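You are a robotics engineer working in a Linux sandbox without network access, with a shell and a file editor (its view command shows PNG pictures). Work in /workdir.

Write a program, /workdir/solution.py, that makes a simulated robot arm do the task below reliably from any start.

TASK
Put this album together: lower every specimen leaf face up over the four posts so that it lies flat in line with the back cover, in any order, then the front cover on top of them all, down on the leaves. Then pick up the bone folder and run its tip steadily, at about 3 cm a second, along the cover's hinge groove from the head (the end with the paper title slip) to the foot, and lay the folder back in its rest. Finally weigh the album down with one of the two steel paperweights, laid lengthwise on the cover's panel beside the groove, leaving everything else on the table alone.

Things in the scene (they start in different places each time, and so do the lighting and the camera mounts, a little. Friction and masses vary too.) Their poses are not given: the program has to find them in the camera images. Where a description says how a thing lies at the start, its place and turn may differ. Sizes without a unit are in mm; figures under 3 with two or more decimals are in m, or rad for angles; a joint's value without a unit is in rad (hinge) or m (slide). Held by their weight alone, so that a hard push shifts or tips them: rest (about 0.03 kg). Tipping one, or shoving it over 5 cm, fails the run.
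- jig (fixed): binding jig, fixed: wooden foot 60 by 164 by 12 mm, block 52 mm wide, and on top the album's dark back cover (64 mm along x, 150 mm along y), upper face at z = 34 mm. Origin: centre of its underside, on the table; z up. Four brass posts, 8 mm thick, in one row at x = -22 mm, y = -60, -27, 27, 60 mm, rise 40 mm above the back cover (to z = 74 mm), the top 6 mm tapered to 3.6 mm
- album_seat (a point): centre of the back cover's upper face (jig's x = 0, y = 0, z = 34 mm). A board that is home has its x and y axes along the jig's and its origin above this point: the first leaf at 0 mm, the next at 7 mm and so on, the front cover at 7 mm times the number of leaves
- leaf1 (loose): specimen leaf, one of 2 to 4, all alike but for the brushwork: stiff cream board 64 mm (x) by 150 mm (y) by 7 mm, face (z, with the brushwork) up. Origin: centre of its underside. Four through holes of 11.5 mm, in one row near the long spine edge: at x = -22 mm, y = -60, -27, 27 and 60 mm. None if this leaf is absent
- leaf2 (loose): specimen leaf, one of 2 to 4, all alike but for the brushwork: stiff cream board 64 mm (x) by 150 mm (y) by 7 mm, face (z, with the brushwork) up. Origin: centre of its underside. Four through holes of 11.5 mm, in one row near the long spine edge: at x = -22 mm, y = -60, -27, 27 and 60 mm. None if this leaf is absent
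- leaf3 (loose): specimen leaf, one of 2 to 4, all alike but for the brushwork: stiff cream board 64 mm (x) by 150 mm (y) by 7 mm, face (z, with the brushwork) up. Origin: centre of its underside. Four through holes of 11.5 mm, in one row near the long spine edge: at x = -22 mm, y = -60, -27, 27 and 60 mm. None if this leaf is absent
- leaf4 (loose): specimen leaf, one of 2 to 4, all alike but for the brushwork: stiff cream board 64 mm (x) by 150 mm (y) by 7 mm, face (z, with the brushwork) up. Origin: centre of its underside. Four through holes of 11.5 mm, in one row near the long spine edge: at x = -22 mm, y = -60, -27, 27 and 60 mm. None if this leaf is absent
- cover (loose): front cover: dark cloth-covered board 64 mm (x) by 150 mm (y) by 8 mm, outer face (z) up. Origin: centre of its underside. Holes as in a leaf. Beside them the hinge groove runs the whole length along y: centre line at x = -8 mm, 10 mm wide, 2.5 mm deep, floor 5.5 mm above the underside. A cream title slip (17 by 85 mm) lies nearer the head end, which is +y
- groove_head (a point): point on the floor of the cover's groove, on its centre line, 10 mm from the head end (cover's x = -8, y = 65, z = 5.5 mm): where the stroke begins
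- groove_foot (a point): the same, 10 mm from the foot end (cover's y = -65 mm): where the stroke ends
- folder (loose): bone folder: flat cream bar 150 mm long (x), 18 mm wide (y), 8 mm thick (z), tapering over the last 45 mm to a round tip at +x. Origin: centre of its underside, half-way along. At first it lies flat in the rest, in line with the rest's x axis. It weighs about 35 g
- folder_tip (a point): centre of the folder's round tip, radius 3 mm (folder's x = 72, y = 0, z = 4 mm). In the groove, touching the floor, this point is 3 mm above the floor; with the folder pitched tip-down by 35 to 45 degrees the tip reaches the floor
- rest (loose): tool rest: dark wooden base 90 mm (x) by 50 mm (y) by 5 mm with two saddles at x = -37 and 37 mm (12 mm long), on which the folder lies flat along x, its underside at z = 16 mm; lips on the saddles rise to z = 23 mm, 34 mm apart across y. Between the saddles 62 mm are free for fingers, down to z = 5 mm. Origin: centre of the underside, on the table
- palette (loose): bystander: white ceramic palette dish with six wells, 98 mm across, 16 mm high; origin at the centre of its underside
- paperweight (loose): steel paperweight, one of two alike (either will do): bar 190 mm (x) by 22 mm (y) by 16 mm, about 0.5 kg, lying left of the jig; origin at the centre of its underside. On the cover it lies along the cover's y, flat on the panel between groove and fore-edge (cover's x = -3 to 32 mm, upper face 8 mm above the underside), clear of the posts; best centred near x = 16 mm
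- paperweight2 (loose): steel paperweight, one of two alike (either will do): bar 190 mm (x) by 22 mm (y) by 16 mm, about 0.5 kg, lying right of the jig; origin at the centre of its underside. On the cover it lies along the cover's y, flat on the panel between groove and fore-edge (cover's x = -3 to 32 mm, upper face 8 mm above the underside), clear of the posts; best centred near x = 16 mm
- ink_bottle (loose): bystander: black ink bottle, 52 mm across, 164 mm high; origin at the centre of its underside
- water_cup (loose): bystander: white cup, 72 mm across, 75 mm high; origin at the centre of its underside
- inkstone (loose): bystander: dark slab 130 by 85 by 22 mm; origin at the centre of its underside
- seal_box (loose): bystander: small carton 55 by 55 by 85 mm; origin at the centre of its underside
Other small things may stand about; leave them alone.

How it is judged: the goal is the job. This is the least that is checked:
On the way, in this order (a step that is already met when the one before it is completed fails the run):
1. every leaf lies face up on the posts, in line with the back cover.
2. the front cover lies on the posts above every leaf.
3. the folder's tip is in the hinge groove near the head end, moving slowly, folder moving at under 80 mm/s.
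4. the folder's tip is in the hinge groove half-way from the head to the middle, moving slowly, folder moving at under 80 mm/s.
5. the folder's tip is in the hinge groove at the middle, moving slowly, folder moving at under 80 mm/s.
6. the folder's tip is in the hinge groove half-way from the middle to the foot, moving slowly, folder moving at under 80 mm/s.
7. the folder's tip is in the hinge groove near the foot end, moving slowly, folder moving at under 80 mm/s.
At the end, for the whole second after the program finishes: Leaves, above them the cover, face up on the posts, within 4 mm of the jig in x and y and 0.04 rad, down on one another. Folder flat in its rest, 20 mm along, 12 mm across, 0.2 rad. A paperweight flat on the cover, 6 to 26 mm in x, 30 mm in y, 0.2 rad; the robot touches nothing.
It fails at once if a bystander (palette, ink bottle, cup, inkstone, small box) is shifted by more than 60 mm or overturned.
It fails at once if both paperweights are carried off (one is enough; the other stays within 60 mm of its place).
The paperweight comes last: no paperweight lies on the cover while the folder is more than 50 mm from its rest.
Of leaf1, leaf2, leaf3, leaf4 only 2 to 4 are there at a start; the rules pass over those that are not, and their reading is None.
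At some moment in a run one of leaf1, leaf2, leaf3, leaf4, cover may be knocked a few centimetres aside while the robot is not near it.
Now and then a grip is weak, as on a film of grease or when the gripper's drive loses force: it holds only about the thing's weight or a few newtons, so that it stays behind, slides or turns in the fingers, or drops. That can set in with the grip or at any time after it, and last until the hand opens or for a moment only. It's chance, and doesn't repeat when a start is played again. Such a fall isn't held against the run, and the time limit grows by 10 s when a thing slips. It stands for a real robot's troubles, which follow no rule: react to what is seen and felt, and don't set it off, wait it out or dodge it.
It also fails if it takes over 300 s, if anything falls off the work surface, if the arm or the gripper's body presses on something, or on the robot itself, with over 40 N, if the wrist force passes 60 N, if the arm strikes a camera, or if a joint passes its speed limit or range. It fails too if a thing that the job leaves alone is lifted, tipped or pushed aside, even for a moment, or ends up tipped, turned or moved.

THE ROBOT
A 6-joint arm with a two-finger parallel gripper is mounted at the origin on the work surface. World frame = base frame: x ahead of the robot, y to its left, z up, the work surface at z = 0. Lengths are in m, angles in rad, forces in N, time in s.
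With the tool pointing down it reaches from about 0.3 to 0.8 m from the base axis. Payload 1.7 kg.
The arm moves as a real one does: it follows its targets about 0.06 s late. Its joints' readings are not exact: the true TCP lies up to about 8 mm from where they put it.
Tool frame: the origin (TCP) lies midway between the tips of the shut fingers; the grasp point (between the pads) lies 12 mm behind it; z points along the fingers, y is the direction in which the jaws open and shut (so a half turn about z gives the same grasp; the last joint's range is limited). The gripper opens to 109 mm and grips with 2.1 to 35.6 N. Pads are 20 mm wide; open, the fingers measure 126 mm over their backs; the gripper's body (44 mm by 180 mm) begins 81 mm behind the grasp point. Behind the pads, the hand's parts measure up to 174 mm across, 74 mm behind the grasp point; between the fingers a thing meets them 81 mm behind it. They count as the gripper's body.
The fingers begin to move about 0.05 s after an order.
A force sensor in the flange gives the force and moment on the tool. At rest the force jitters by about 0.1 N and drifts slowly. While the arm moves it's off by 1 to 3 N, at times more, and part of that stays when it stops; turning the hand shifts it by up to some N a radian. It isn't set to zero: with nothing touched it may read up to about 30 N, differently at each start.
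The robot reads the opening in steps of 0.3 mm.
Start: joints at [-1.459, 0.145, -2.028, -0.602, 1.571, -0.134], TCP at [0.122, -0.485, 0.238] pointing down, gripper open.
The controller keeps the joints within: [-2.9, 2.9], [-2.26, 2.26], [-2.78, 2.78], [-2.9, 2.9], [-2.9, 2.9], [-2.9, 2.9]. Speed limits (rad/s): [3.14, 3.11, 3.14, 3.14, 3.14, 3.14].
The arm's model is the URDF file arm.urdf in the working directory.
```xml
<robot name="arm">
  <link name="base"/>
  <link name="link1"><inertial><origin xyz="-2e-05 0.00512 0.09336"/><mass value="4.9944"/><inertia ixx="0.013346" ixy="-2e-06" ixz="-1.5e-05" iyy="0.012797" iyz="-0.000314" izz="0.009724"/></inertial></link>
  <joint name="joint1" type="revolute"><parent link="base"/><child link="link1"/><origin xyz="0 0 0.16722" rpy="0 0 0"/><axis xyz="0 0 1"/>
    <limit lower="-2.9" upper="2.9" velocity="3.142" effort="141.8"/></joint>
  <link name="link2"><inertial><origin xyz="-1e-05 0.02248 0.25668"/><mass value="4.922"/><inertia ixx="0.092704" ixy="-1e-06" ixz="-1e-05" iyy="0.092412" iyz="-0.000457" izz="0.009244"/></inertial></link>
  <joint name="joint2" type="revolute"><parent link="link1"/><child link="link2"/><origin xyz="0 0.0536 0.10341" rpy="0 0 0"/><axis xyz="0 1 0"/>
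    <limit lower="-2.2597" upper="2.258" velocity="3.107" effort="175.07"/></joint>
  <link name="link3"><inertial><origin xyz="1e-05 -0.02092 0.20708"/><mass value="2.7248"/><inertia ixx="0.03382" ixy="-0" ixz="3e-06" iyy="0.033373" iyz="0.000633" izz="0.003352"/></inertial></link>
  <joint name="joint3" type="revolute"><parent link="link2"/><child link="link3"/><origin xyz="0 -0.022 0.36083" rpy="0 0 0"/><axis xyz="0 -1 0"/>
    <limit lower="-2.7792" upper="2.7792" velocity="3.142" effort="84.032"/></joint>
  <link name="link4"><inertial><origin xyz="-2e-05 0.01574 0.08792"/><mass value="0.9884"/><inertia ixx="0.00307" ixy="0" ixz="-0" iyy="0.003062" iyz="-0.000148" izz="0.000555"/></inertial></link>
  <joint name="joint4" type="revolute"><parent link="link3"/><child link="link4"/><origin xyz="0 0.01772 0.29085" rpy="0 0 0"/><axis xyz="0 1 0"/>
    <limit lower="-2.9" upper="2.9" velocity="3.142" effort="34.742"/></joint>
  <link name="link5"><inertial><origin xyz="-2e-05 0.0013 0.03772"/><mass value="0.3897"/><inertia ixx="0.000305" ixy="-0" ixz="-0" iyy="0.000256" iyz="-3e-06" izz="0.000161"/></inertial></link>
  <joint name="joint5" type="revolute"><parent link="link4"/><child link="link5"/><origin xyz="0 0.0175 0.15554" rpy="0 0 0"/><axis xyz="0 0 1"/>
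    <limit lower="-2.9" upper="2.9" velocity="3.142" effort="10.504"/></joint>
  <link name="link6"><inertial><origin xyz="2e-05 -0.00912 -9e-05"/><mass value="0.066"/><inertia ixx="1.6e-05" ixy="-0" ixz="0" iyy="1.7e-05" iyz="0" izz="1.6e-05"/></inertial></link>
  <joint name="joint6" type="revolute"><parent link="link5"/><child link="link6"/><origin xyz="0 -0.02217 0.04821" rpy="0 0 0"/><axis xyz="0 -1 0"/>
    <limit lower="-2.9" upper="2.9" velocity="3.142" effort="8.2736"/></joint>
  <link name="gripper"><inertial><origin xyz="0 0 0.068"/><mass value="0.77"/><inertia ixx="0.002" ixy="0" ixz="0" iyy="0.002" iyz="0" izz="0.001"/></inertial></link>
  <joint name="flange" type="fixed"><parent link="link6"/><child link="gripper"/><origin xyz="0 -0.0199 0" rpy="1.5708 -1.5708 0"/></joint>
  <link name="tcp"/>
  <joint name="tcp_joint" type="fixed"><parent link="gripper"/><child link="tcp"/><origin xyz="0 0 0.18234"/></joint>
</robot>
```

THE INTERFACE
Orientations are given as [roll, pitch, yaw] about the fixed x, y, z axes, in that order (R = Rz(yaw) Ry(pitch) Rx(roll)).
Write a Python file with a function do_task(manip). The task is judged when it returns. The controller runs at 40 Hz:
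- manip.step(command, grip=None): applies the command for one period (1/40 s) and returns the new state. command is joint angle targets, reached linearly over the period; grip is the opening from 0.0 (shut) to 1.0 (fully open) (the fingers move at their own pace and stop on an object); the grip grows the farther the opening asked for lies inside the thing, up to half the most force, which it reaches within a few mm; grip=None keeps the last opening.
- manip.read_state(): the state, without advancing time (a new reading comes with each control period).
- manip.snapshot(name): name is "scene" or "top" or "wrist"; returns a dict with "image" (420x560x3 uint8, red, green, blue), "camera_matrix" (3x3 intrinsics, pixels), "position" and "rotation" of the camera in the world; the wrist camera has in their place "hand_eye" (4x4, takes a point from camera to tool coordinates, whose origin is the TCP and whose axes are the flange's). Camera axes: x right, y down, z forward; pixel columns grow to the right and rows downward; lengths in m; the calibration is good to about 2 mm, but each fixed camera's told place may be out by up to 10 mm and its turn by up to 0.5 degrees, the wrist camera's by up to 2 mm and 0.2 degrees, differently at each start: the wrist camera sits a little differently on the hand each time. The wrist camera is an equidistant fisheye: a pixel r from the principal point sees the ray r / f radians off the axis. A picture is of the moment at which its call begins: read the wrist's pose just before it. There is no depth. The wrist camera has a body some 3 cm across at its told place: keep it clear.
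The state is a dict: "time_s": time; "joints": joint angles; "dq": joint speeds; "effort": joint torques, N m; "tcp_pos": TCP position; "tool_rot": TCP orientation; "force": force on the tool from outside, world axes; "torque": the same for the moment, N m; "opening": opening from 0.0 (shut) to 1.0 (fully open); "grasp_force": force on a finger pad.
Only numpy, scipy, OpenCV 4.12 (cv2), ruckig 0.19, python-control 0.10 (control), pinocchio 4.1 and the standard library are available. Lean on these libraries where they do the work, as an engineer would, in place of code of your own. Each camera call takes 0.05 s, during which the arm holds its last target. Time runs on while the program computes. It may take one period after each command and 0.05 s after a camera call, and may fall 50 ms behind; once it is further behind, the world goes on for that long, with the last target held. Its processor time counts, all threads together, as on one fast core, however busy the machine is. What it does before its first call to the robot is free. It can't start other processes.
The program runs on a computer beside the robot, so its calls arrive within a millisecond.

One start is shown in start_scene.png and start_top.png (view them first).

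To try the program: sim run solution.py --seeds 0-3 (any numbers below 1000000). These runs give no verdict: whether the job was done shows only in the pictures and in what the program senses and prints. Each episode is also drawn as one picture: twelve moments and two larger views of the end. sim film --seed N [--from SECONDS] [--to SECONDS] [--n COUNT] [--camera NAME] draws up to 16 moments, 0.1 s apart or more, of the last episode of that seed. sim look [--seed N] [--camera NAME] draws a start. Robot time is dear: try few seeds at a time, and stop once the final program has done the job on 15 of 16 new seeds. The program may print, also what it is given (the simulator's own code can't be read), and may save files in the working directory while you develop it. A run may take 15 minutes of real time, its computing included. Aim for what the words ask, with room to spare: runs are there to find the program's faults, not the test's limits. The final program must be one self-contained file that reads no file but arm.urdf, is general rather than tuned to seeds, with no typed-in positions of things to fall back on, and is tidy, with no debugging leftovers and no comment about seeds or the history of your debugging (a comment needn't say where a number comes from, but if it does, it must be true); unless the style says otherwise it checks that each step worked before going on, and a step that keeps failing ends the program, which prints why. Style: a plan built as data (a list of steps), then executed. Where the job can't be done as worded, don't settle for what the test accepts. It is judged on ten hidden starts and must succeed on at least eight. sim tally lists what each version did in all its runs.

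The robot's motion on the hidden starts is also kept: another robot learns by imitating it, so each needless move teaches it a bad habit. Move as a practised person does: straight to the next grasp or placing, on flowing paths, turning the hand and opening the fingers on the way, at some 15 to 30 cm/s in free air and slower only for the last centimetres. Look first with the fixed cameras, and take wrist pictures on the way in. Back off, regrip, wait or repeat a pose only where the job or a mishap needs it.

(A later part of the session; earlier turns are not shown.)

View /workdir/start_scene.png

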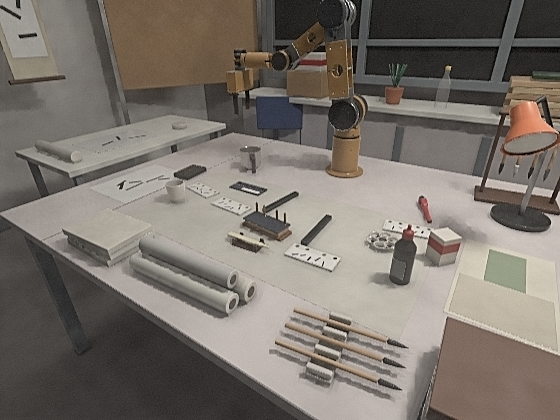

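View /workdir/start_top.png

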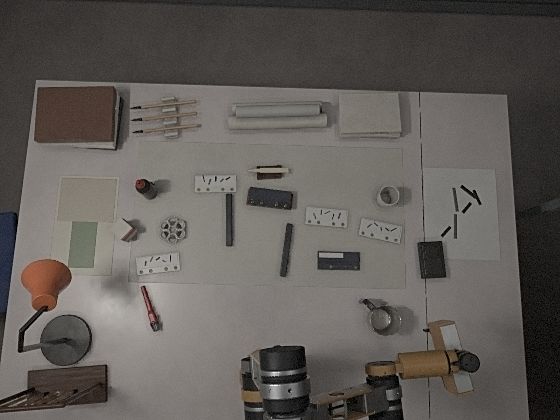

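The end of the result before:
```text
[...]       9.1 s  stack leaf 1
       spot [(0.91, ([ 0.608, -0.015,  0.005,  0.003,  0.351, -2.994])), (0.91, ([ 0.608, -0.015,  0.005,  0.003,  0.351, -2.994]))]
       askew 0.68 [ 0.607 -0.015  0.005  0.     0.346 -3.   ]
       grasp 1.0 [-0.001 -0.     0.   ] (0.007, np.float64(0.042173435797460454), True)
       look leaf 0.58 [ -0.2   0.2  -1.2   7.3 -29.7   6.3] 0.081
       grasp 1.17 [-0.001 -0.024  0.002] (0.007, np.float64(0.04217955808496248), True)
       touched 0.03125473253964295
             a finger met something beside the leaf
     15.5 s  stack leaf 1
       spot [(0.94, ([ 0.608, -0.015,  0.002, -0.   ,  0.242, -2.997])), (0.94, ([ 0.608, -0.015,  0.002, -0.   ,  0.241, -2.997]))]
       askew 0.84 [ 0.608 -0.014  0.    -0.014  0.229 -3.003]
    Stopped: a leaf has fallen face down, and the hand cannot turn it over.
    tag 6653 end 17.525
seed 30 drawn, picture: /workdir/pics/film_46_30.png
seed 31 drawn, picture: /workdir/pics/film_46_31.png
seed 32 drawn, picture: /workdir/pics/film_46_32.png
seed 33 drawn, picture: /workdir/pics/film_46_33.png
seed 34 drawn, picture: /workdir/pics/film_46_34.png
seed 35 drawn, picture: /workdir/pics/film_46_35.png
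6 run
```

```bash
cd /workdir && wc -l solution.py && sed -n 1,480p solution.py
```

```bash
cd /workdir && sed -n 481,930p solution.py
```

```bash
cd /workdir && sed -n 931,1400p solution.py
```

```text
1314 solution.py
"""Bind an album: stack leaves and cover on the posts, crease the hinge, weigh it down.

The top camera finds the things; the wrist camera measures them on the way in, and in the hand,
by fitting their known edges. The hand's path is a sum of overlapping smooth moves, so that it
rounds its corners and takes corrections without stopping. Lengths are in m unless marked MM.
"""
from collections import deque, namedtuple
from dataclasses import dataclass, replace

import cv2
import numpy as np
import pinocchio as pin
import ruckig
from scipy.spatial.transform import Rotation

MM = 1e-3
DT = 1 / 40
MAX_OPENING = 0.109
FINGER_GAP = 0.007      # between each open finger and the thing to be grasped
POST_X, POST_YS, POST_TOP = -22, (-60, -27, 27, 60), 0.074
SEAT_Z, LEAF_THICKNESS, SADDLE_Z = 0.034, 0.007, 0.016
PANEL_SPOT = np.array([16, 0, 8]) * MM
GROOVE_HEAD, GROOVE_FOOT = np.array([[-8, 65, 5.5], [-8, -65, 5.5]]) * MM
FOLDER_TIP, TIP_RADIUS = np.array([72, 0, 4]) * MM, 0.003


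class Mishap(Exception):
    """A step did not work out; it may be tried again."""


class Hopeless(Exception):
    """The job cannot go on."""


# ---------------------------------------------------------------- poses

def frame(position=(0, 0, 0), rpy=(0, 0, 0)):
    pose = np.eye(4)
    pose[:3, :3] = pin.rpy.rpyToMatrix(*map(float, rpy))
    pose[:3, 3] = position
    return pose


def apply(pose, points):
    return points @ pose[:3, :3].T + pose[:3, 3]


def inv(pose):
    return np.linalg.inv(pose)


def twist(pose):
    """Shift and rotation vector of a pose."""
    return np.r_[pose[:3, 3], pin.log3(pose[:3, :3].copy())]


def yaw_of(pose):
    return np.arctan2(pose[1, 0], pose[0, 0])


def tilt_of(pose):
    return np.arccos(np.clip(pose[2, 2], -1, 1))


def apart(a, b):
    """Distance between two poses as seen from above."""
    return np.linalg.norm(a[:2, 3] - b[:2, 3])


def raised(pose, height):
    return frame((0, 0, height)) @ pose


# ---------------------------------------------------------------- edge models

# One row per edge point: where it is, which way the edge runs, which way is out of the thing,
# +1 if the thing is the brighter side, the height of the wall below it that looks like the thing
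# itself, the radius if the point stands for the side of an upright cylinder, and its weight in a fit.
EDGE = np.dtype([("point", float, 3), ("along", float, 3), ("out", float, 3), ("bright", float),
                 ("wall", float), ("radius", float), ("trust", float), ("part", int)])
OUTLINE, MARKS, EXTRAS = range(3)   # a match needs both outline and marks; extras only steady it


def edge_rows(points, along, out, bright, wall=0.0, radius=0.0, trust=1.0, part=OUTLINE):
    rows = np.zeros(len(points), EDGE)
    rows["point"], rows["along"], rows["out"] = np.asarray(points) * MM, along, out
    rows["bright"], rows["wall"], rows["radius"] = bright, wall * MM, radius * MM
    rows["trust"], rows["part"] = trust, part
    return rows


def line(a, b, bright, up=(0, 0, 1), spacing=3.0, **kw):
    """Straight edge from a to b (mm); the thing lies to its left, seen from `up`."""
    a, b = np.array(a, float), np.array(b, float)
    length = np.linalg.norm(b - a)
    count = max(1, round(length / spacing))
    along = (b - a) / length
    points = a + np.outer((np.arange(count) + 0.5) / count, b - a)
    return edge_rows(points, along, np.cross(along, up), bright, **kw)


def polyline(corners, z, bright, **kw):
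    return np.concatenate([line((*a, z), (*b, z), bright, **kw) for a, b in zip(corners, corners[1:])])


def rectangle(x0, x1, y0, y1, z, bright, **kw):
    return polyline([(x0, y0), (x1, y0), (x1, y1), (x0, y1), (x0, y0)], z, bright, **kw)


def post_rings(radius, z, bright, hole=False, **kw):
    turn = np.arange(20) * 2 * np.pi / 20
    radial = np.c_[np.cos(turn), np.sin(turn), 0 * turn]
    return np.concatenate([edge_rows(radial * radius + (POST_X, y, z), np.cross((0, 0, 1), radial),
                                     -radial if hole else radial, bright, **kw) for y in POST_YS])


def post_sides():
    points = [(POST_X, y, z) for y in POST_YS for z in range(46, 68, 3)]
    return np.concatenate([edge_rows(points, (0, 0, 1), (0, 0, 0), 1, radius=r, part=EXTRAS)
                           for r in (-4, 4)])


def cover_edges():
    """Shadows blur the dark board's own edges, so the title slip counts most."""
    slip = [(10.4, -15.85, 8), (27.7, -15.85, 8), (27.7, 69.9, 8), (10.4, 69.9, 8)]
    return np.concatenate([rectangle(-32, 32, -75, 75, 8, -1, wall=8, trust=0.25),
                           post_rings(5.75, 8, -1, hole=True, wall=8, trust=0.25, part=EXTRAS),
                           *(line(slip[k - 1], slip[k], 1, spacing=0.7 if k % 2 else 2.5, part=MARKS)
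                             for k in range(4))])


def folder_edges():
    """The bar narrows in steps; the shoulders and ends tell best where it is along its length."""
    edges = [line((-74.7, 8, 7), (-74.7, -8, 7), 1, wall=6, spacing=1.0, part=EXTRAS),
             line((74.4, -1, 4.5), (74.4, 1, 4.5), 1, spacing=0.25, part=EXTRAS)]
    steps = [(-74.7, 29.6, 8.8, 6.2), (29.6, 51.6, 6.2, 4.2), (51.6, 62.4, 4.2, 2.4), (62.4, 73, 2.4, None)]
    for x0, x1, y, narrower in steps:
        z, wall, part = (7, 6, OUTLINE) if x0 < 0 else (5.5, 3, MARKS)
        for side in (1, -1):
            ends = [(x0 + 1, -y * side, z), (x1 - 1, -y * side, z)][::side]
            edges.append(line(*ends, 1, wall=wall, spacing=2.0, trust=0.5, part=part))
            if narrower:
                ends = [(x1, (0.8 - y) * side, z), (x1, (-0.7 - narrower) * side, z)][::side]
                edges.append(line(*ends, 1, wall=wall, spacing=0.2, part=EXTRAS))
    return np.concatenate(edges)


def weight_edges(sides=OUTLINE):
    flanks = [line((-92 * s, -10.7 * s, 15), (92 * s, -10.7 * s, 15), -1, wall=14, part=sides) for s in (1, -1)]
    ends = [line((94.7 * s, -8 * s, 15), (94.7 * s, 8 * s, 15), -1, wall=14, spacing=0.7, part=MARKS)
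            for s in (1, -1)]
    return np.concatenate(flanks + ends)


def finger_edges():
    """Front outline of the fully open fingers, in the tool frame."""
    profile = [(58.2, 0.0), (62.7, 0.0), (62.1, -29.0), (68.2, -49.0)]
    edges = []
    for side in (1, -1):
        for (y0, z0), (y1, z1) in zip(profile, profile[1:]):
            edges.append(line((9.5, side * y0, z0), (9.5, side * y1, z1), -1, up=(-side, 0, 0),
                              spacing=0.5 if z0 == z1 else 1.5))
    return np.concatenate(edges)


@dataclass(frozen=True, eq=False)
class Shape:
    name: str
    edges: np.ndarray
    channel: tuple          # mix of red, green and blue in which the edges show best
    size: tuple             # extent along x and y, and height of the upper face
    contrast: float = 0.035  # least relative change in brightness that counts as an edge
    grip_z: float = 0.0     # height of the TCP above the underside in a grasp
    grip_shift: float = 0.0  # grasp point along the long axis

    @property
    def long_axis(self):
        return int(self.size[1] > self.size[0])

    @property
    def width(self):
        return min(self.size[:2])

    @property
    def shifts(self):
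        """How far from the grasp point it may be taken, to keep clear of its neighbours."""
        return np.array([0, -8, 8, -16, 16, -24, 24, -32, 32, -42, 42] if self.long_axis else [0]) * MM

    def corners(self):
        x, y, z = self.size
        return np.array([[-x, -y, 2 * z], [x, -y, 2 * z], [x, y, 2 * z], [-x, y, 2 * z]]) / 2

    def shift(self, a, b):
        """The most that a corner moves between two poses."""
        return np.linalg.norm(apply(a, self.corners()) - apply(b, self.corners()), axis=1).max()


GREY, BRASS, CREAM = (1 / 3, 1 / 3, 1 / 3), (1.6, 0.0, -0.6), (0.0, 2.5, -1.5)
LEAF = Shape("leaf", np.r_[rectangle(-32, 32, -75, 75, 7, 1), post_rings(5.75, 7, 1, hole=True, part=MARKS)],
             GREY, (0.064, 0.150, 0.007), grip_z=0.0039)
COVER = Shape("cover", cover_edges(), GREY, (0.064, 0.150, 0.008), 0.12, grip_z=0.0044)
JIG = Shape("jig", np.r_[rectangle(-32, 32, -75, 75, 34, -1, wall=4), post_rings(6.2, 34.5, 1, part=MARKS),
                         post_sides()], BRASS, (0.064, 0.150, SEAT_Z), 0.12)
FOLDER = Shape("folder", folder_edges(), CREAM, (0.150, 0.018, 0.008), grip_z=-0.003, grip_shift=-0.005)
REST = Shape("rest", rectangle(-45, 45, -25, 25, 5, -1, wall=5), GREY, (0.090, 0.050, 0.005), 0.15)
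WEIGHT = Shape("paperweight", weight_edges(), GREY, (0.190, 0.022, 0.016), 0.18, grip_z=0.006)
WEIGHT_ON_COVER = replace(WEIGHT, edges=weight_edges(EXTRAS), contrast=0.1)   # only its ends stand out
FINGERS = Shape("fingers", finger_edges(), GREY, (0.02, 0.126, 0.0))

# How far a fit may stray from its prior: shifts along and turns about the thing's own axes.
ON_TABLE = (0.05, 0.05, 1e-5, 1e-4, 1e-4, 1.0)
LYING = (0.05, 0.05, 0.005, 0.004, 0.004, 1.0)
CLOSE_UP = (0.002, 0.002, 0.0015, 0.002, 0.002, 0.02)
ALONG_ONLY = (0.002, 1e-5, 1e-5, 1e-4, 1e-4, 1e-4)
ANYHOW = {0: (0.05, 0.05, 0.01, 0.003, 0.2, 1.0),       # by the thing's long axis: bars, boards
          1: (0.05, 0.05, 0.02, 0.3, 0.3, 1.0)}
IN_HAND = {0: (0.004, 0.0003, 0.002, 0.002, 0.1, 0.003),
           1: (0.0003, 0.004, 0.003, 0.1, 0.005, 0.003)}


# ---------------------------------------------------------------- vision

Fit = namedtuple("Fit", "pose support")


class View:
    """A picture with its camera's pose. `clear` marks the pixels that the hand does not hide."""

    def __init__(self, picture, pose, fisheye):
        self.image = cv2.GaussianBlur(picture["image"].astype(np.float32), (0, 0), 0.6)
        self.matrix, self.pose, self.fisheye = picture["camera_matrix"], pose, fisheye
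        self.to_camera = inv(pose)
        self.clear = np.zeros(self.image.shape[:2], np.uint8)
        self.clear[3:-3, 3:-3] = 1

    def project(self, points):
        p = apply(self.to_camera, points)
        if self.fisheye:
            r = np.hypot(p[..., 0], p[..., 1]) + 1e-12
            scale = np.arctan2(r, p[..., 2]) / r
        else:
            scale = 1 / p[..., 2]
        return p[..., :2] * scale[..., None] * np.diag(self.matrix)[:2] + self.matrix[:2, 2]

    def sample(self, pixels, channel):
        """Brightness at a 2-D array of pixels, and whether each is in plain sight."""
        pixels = pixels.astype(np.float32)
        values = cv2.remap(self.image, pixels, None, cv2.INTER_LINEAR) @ np.float32(channel)
        return values, cv2.remap(self.clear, pixels, None, cv2.INTER_NEAREST) > 0

    def hide(self, corners):
        """Mark what lies behind a polygon, given by its corners in the world."""
        rim = np.concatenate([np.linspace(a, b, 8) for a, b in zip(corners, np.roll(corners, -1, 0))])
        outline = [np.round(self.project(rim)).astype(np.int32)]
        cv2.fillPoly(self.clear, outline, 0)
        cv2.polylines(self.clear, outline, True, 0, 4)

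    def hide_hand(self, tool, opening):
        body = [(22, -110, -98), (22, 110, -98), (22, 110, -150), (22, -110, -150)]
        self.hide(apply(tool, np.array(body) * MM))
        for side in (1, -1):
            for outline in ([(10, 0, 0), (10, 8.5, 0), (10, 8.5, -29), (-10, 8.5, -29), (-10, 0, -29), (-10, 0, 0)],
                            [(10, 0, -24), (10, 8.5, -29), (10, 15, -50), (10, 15, -85), (-10, 15, -85),
                             (-10, 0, -85), (-10, 0, -24)],
                            [(20, 2, -80), (20, 34, -80), (20, 34, -110), (20, 2, -110)]):
                self.hide(apply(tool, (np.array(outline) * MM + (0, opening / 2, 0)) * (1, side, 1)))

    def slopes(self, plane, xs, ys, channel):
        """Brightness gradient on a grid in a plane, per cell and relative to the brightness."""
        grid = np.stack([*np.meshgrid(xs, ys), np.zeros((len(ys), len(xs)))], -1)
        values, clear = self.sample(self.project(apply(plane, grid)), channel)
        values = cv2.GaussianBlur(values, (0, 0), 0.6)
        slope = np.dstack([cv2.Sobel(values, -1, 1, 0), cv2.Sobel(values, -1, 0, 1)]) / 8
        clear = cv2.erode(clear.astype(np.uint8), np.ones((3, 3)))
        return slope * (clear / (np.abs(values) + 20))[..., None]


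def find_edges(view, shape, pose, reach):
    """Look across each model edge, up to `reach` pixels, for the picture's edge.

    Returns the points, the pixel shift across the edge per metre of their motion, the pixel
    offsets to the edges found (nan where there is none), and which points are in sight.
    """
    e = shape.edges
    to_eye = apply(inv(pose), view.pose[:3, 3]) - e["point"]
    sideways = np.cross(to_eye, (0, 0, 1))
    sideways /= np.linalg.norm(sideways, axis=1, keepdims=True)
    out = e["out"] + sideways * np.sign(e["radius"])[:, None]
    points = e["point"] + sideways * e["radius"][:, None]
    points[:, 2] -= e["wall"] * ((out * to_eye).sum(1) > 0)
    points = apply(pose, points)

    pixels = view.project(points)
    jacobian = np.stack([view.project(points + step) - pixels for step in np.eye(3) * 1e-5], -1) / 1e-5
    along = np.einsum("nij,nj->ni", jacobian, e["along"] @ pose[:3, :3].T)
    across = along[:, ::-1] * (1, -1) / np.linalg.norm(along, axis=1, keepdims=True)
    gain = np.einsum("ni,nij->nj", across, jacobian)
    outward = np.where((gain * (out @ pose[:3, :3].T)).sum(1) < 0, -1, 1)[:, None]
    across, gain = across * outward, gain * outward

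    steps = np.arange(-reach - 1.5, reach + 1.6, 0.5)
    values, clear = view.sample(pixels[:, None] + steps[:, None] * across[:, None], shape.channel)
    fall = (values[:, :-4] - values[:, 4:]) * e["bright"][:, None]
    middle, offsets = fall[:, 1:-1], steps[3:-3]
    contrast = middle / (np.abs(values[:, 3:-3]) + 20)
    peak = (middle >= fall[:, :-2]) & (middle > fall[:, 2:]) & (middle > 4) & (contrast > shape.contrast)
    pick = np.argmax(peak * contrast * np.exp(-0.5 * (offsets / reach) ** 2), 1)
    rows = np.arange(len(e))
    before, top, after = (fall[rows, pick + k] for k in range(3))
    offset = offsets[pick] + 0.25 * (after - before) / np.maximum(2 * top - before - after, 1e-6)
    seen = clear[:, np.abs(steps) <= 1.5].all(1)
    return points, gain, np.where(peak[rows, pick] & seen, offset, np.nan), seen


def fit(view, shape, prior, spread, reaches=(6, 4, 2, 2), more_views=()):
    """Fit a shape's edges to a picture, or several, searching within each of `reaches` pixels in turn."""
    pose, stiffness, views = prior.copy(), 1 / np.square(spread), [view, *more_views]
    trust = np.tile(shape.edges["trust"], len(views))
    for reach in reaches:
        points, gain, offset, _ = map(np.concatenate, zip(*(find_edges(v, shape, pose, reach) for v in views)))
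        ok = np.isfinite(offset)
        rows = np.c_[gain @ pose[:3, :3], np.cross(points - pose[:3, 3], gain) @ pose[:3, :3]][ok]
        strayed, step = twist(inv(prior) @ pose), np.zeros(6)
        for scale in (0.5, 0.3, 0.2, 0.2):
            weights = trust[ok] / (1 + ((offset[ok] - rows @ step) / (scale * reach)) ** 2) ** 2
            step = np.linalg.solve((rows.T * weights) @ rows + np.diag(stiffness),
                                   (rows.T * weights) @ offset[ok] - stiffness * strayed)
        pose = pose @ pin.SE3(pin.exp3(step[3:]), step[:3]).homogeneous
    return Fit(pose, np.mean([support(v, shape, pose) for v in views]))


def support(view, shape, pose):
    """The share of the shape's edges that the picture bears out, in the worse of its two parts."""
    _, gain, offset, seen = find_edges(view, shape, pose, 2)
    shadowed = (shape.edges["wall"] > 0) & (shape.edges["bright"] < 0)
    met = np.abs(offset) < np.maximum(1.0, shadowed * 0.0016 * np.linalg.norm(gain, axis=1))
    part = shape.edges["part"]
    shares = [met[part == k].sum() / max(seen[part == k].sum(), 0.4 * (part == k).sum())
              for k in (OUTLINE, MARKS) if (part == k).any()]
    return min(shares, default=0.0)


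def best(fits):
    return max(fits, key=lambda found: found.support)


def fit_around(view, shape, pose, spread, more_views=()):
    """Fit from several starts, so as not to settle on the edge of a shadow."""
    nudges = [nudge for s in (1, -1) for nudge in (frame((s * 0.003, 0, 0)), frame((0, s * 0.003, 0)),
                                                   frame(rpy=(0, 0, s * 0.04)))]
    return best([fit(view, shape, pose, spread, more_views=more_views)]
                + [fit(view, shape, pose @ nudge, spread, (3, 2, 2), more_views) for nudge in nudges])


def fit_leaning(view, shape, pose, more_views=()):
    """Fit a thing that may lean on something, starting from a range of slopes."""
    leans = [(0, 0.3), (0, -0.3), (0, 0.6), (0, -0.6)]
    leans += [(0.3, 0), (-0.3, 0), (0.6, 0), (-0.6, 0)] if shape.long_axis else [(0, 0.15), (0, -0.15)]
    level = frame(pose[:3, 3], (0, 0, yaw_of(pose)))
    starts = [pose] + [level @ frame(rpy=(*lean, 0)) for lean in leans]
    return best(fit(view, shape, start, ANYHOW[shape.long_axis], (9, 6, 4, 2, 2), more_views) for start in starts)


def search(view, shape, centre, extent, yaws, cell, count, spacing=0.03):
    """The `count` level poses within `extent` of `centre` that best match the shape's edges."""
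    edges = shape.edges[shape.edges["radius"] == 0]
    rim = int(np.linalg.norm(edges["point"][:, :2], axis=1).max() / cell) + 2
    xs, ys = (np.arange(-n, n + 1) * cell for n in (np.broadcast_to(extent, 2) / cell).astype(int) + rim)
    slope = view.slopes(frame(centre + (0, 0, shape.size[2])), xs, ys, shape.channel)
    slope /= np.sqrt(np.square(slope).sum(-1, keepdims=True) + shape.contrast ** 2)
    slope = cv2.GaussianBlur(slope.astype(np.float32), (0, 0), 0.6)
    scores = []
    for yaw in yaws:
        turn = frame(rpy=(0, 0, yaw))
        cells = np.round(apply(turn, edges["point"])[:, :2] / cell).astype(int) + rim
        template = np.zeros((2 * rim + 1, 2 * rim + 1, 2), np.float32)
        np.add.at(template, (cells[:, 1], cells[:, 0]), -apply(turn, edges["out"])[:, :2] * edges["bright"][:, None])
        scores.append(cv2.matchTemplate(slope, template, cv2.TM_CCORR))
    scores, poses = np.array(scores), []
    for _ in range(count):
        k, row, column = np.unravel_index(scores.argmax(), scores.shape)
        poses.append(frame(centre + (xs[column + rim], ys[row + rim], 0), (0, 0, yaws[k])))
        near = int(spacing / cell)
        alike = np.cos(np.asarray(yaws) - yaws[k]) > (-2 if shape is WEIGHT else 0)
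        scores[alike, max(row - near, 0):row + near + 1, max(column - near, 0):column + near + 1] = -np.inf
    return poses


def survey(view, shape, height=0.0, count=4):
    """Fits of a shape anywhere within the arm's reach in a top picture, best first."""
    yaws = np.arange(0, np.pi if shape is WEIGHT else 2 * np.pi, np.pi / 20)
    poses = search(view, shape, np.array([0.5, 0, height]), (0.27, 0.55), yaws, 0.004, count)
    return sorted((fit(view, shape, pose, ON_TABLE, (2, 2)) for pose in poses), key=lambda f: -f.support)


def search_fallen(view, shape, centre, heights):
    """Fits of a thing that may lie any way round, at any of the heights, and leaning on something."""
    yaws = np.arange(0, np.pi if shape is WEIGHT else 2 * np.pi, np.pi / 24)
    return [fit_leaning(view, shape, pose) for height in heights
            for pose in search(view, shape, np.r_[centre[:2], height], 0.15, yaws, 0.004, 4)]


def brushwork(view, pose):
    """The edges of the brushwork on a leaf; next to none if it lies face down."""
    xs, ys = np.arange(-12, 29) * MM, np.arange(-70, 71) * MM
    slope = view.slopes(pose @ frame((0, 0, LEAF_THICKNESS)), xs, ys, GREY)
    strength = np.linalg.norm(slope, axis=-1)
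    row, column = (index[::3] for index in np.nonzero(strength > 0.09))
    out = np.c_[-slope[row, column] / strength[row, column, None], 0 * row]
    points = np.c_[xs[column], ys[row], 0 * row + LEAF_THICKNESS]
    return edge_rows(points / MM, np.cross((0, 0, 1), out), out, 1, part=MARKS)


def as_held(view, shape, pose):
    """The shape to watch for slips by: its edges just as this picture shows them.

    What counts are the marks that keep their looks over any background.
    """
    edges = shape.edges.copy()
    if shape is LEAF:
        strokes = brushwork(view, pose)
        if len(strokes) > 20:
            edges["part"] = EXTRAS
            edges = np.r_[edges, strokes]
    elif shape is COVER:
        edges["part"][edges["part"] == OUTLINE] = EXTRAS
    else:
        edges["part"] = np.where(np.abs(edges["out"][:, 0]) > 0.7, MARKS, EXTRAS)
    _, gain, offset, _ = find_edges(view, replace(shape, edges=edges), pose, 2)
    edges["point"] += edges["out"] * (offset / (gain * (edges["out"] @ pose[:3, :3].T)).sum(1))[:, None]
    return replace(shape, edges=edges[np.isfinite(offset)])


def find_bottles(view):
    """Where the top picture shows a small round red cap, as the tall ink bottle has."""
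    red, green, _ = np.moveaxis(view.image, -1, 0)
    _, _, boxes, centres = cv2.connectedComponentsWithStats((red > 1.5 * green + 10).astype(np.uint8))
    places = []
    for (_, _, width, height, area), centre in zip(boxes[1:], centres[1:]):
        if area > 15 and max(width, height) < 15:
            ray = view.pose[:3, :3] @ np.linalg.solve(view.matrix, [*centre, 1])
            places.append(view.pose[:3, 3] + ray * (0.16 - view.pose[2, 3]) / ray[2])
    return places


def clutter(view, thing_pose, shape, shifts):
    """Share of strong edges where the open fingers would land, for grasps along a board."""
    across = np.arange(shape.width / 2 + 0.004, shape.width / 2 + FINGER_GAP + 0.012, MM)
    along = np.arange(-0.06, 0.06, MM)
    plane = thing_pose @ frame((0, 0, shape.size[2]))
    busy = np.hstack([np.linalg.norm(view.slopes(plane, side * across, along, GREY), axis=-1) > 0.045
                      for side in (1, -1)])
    return np.array([busy[np.abs(along - shift) < 0.014].mean() for shift in shifts])


# ---------------------------------------------------------------- motion

FAST, BRISK, GENTLE, SLOW = 0.28, 0.16, 0.06, 0.012
JOINT_LIMITS = np.array([2.9, 2.26, 2.78, 2.9, 2.9, 2.9])
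JOINT_STEP = 2.7 * DT
EXPOSURE_LAG = 0.005
XY, Z, TURN = [0, 1], [2], [3, 4, 5]


class Glide:
    """A smooth, straight move by `delta` in hand coordinates, from rest to rest."""

    def __init__(self, delta, speed):
        self.delta, self.time = delta, 0.0
        length, angle = max(np.linalg.norm(delta[:3]), 1e-5), max(np.linalg.norm(delta[3:]), 1e-5)
        acceleration = min(1.0, 5 * speed)
        task, self.profile = ruckig.InputParameter(1), ruckig.Trajectory(1)
        task.current_position, task.target_position = [0.0], [1.0]
        task.max_velocity = [min(speed / length, 1.6 / angle)]
        task.max_acceleration = [min(acceleration / length, 5.0 / angle)]
        task.max_jerk = [min(6.7 * acceleration / length, 31.0 / angle, 1500.0)]
        ruckig.Ruckig(1).calculate(task, self.profile)

    def left(self):
        return self.delta * (1 - self.profile.at_time(min(self.time, self.profile.duration))[0][0])
```

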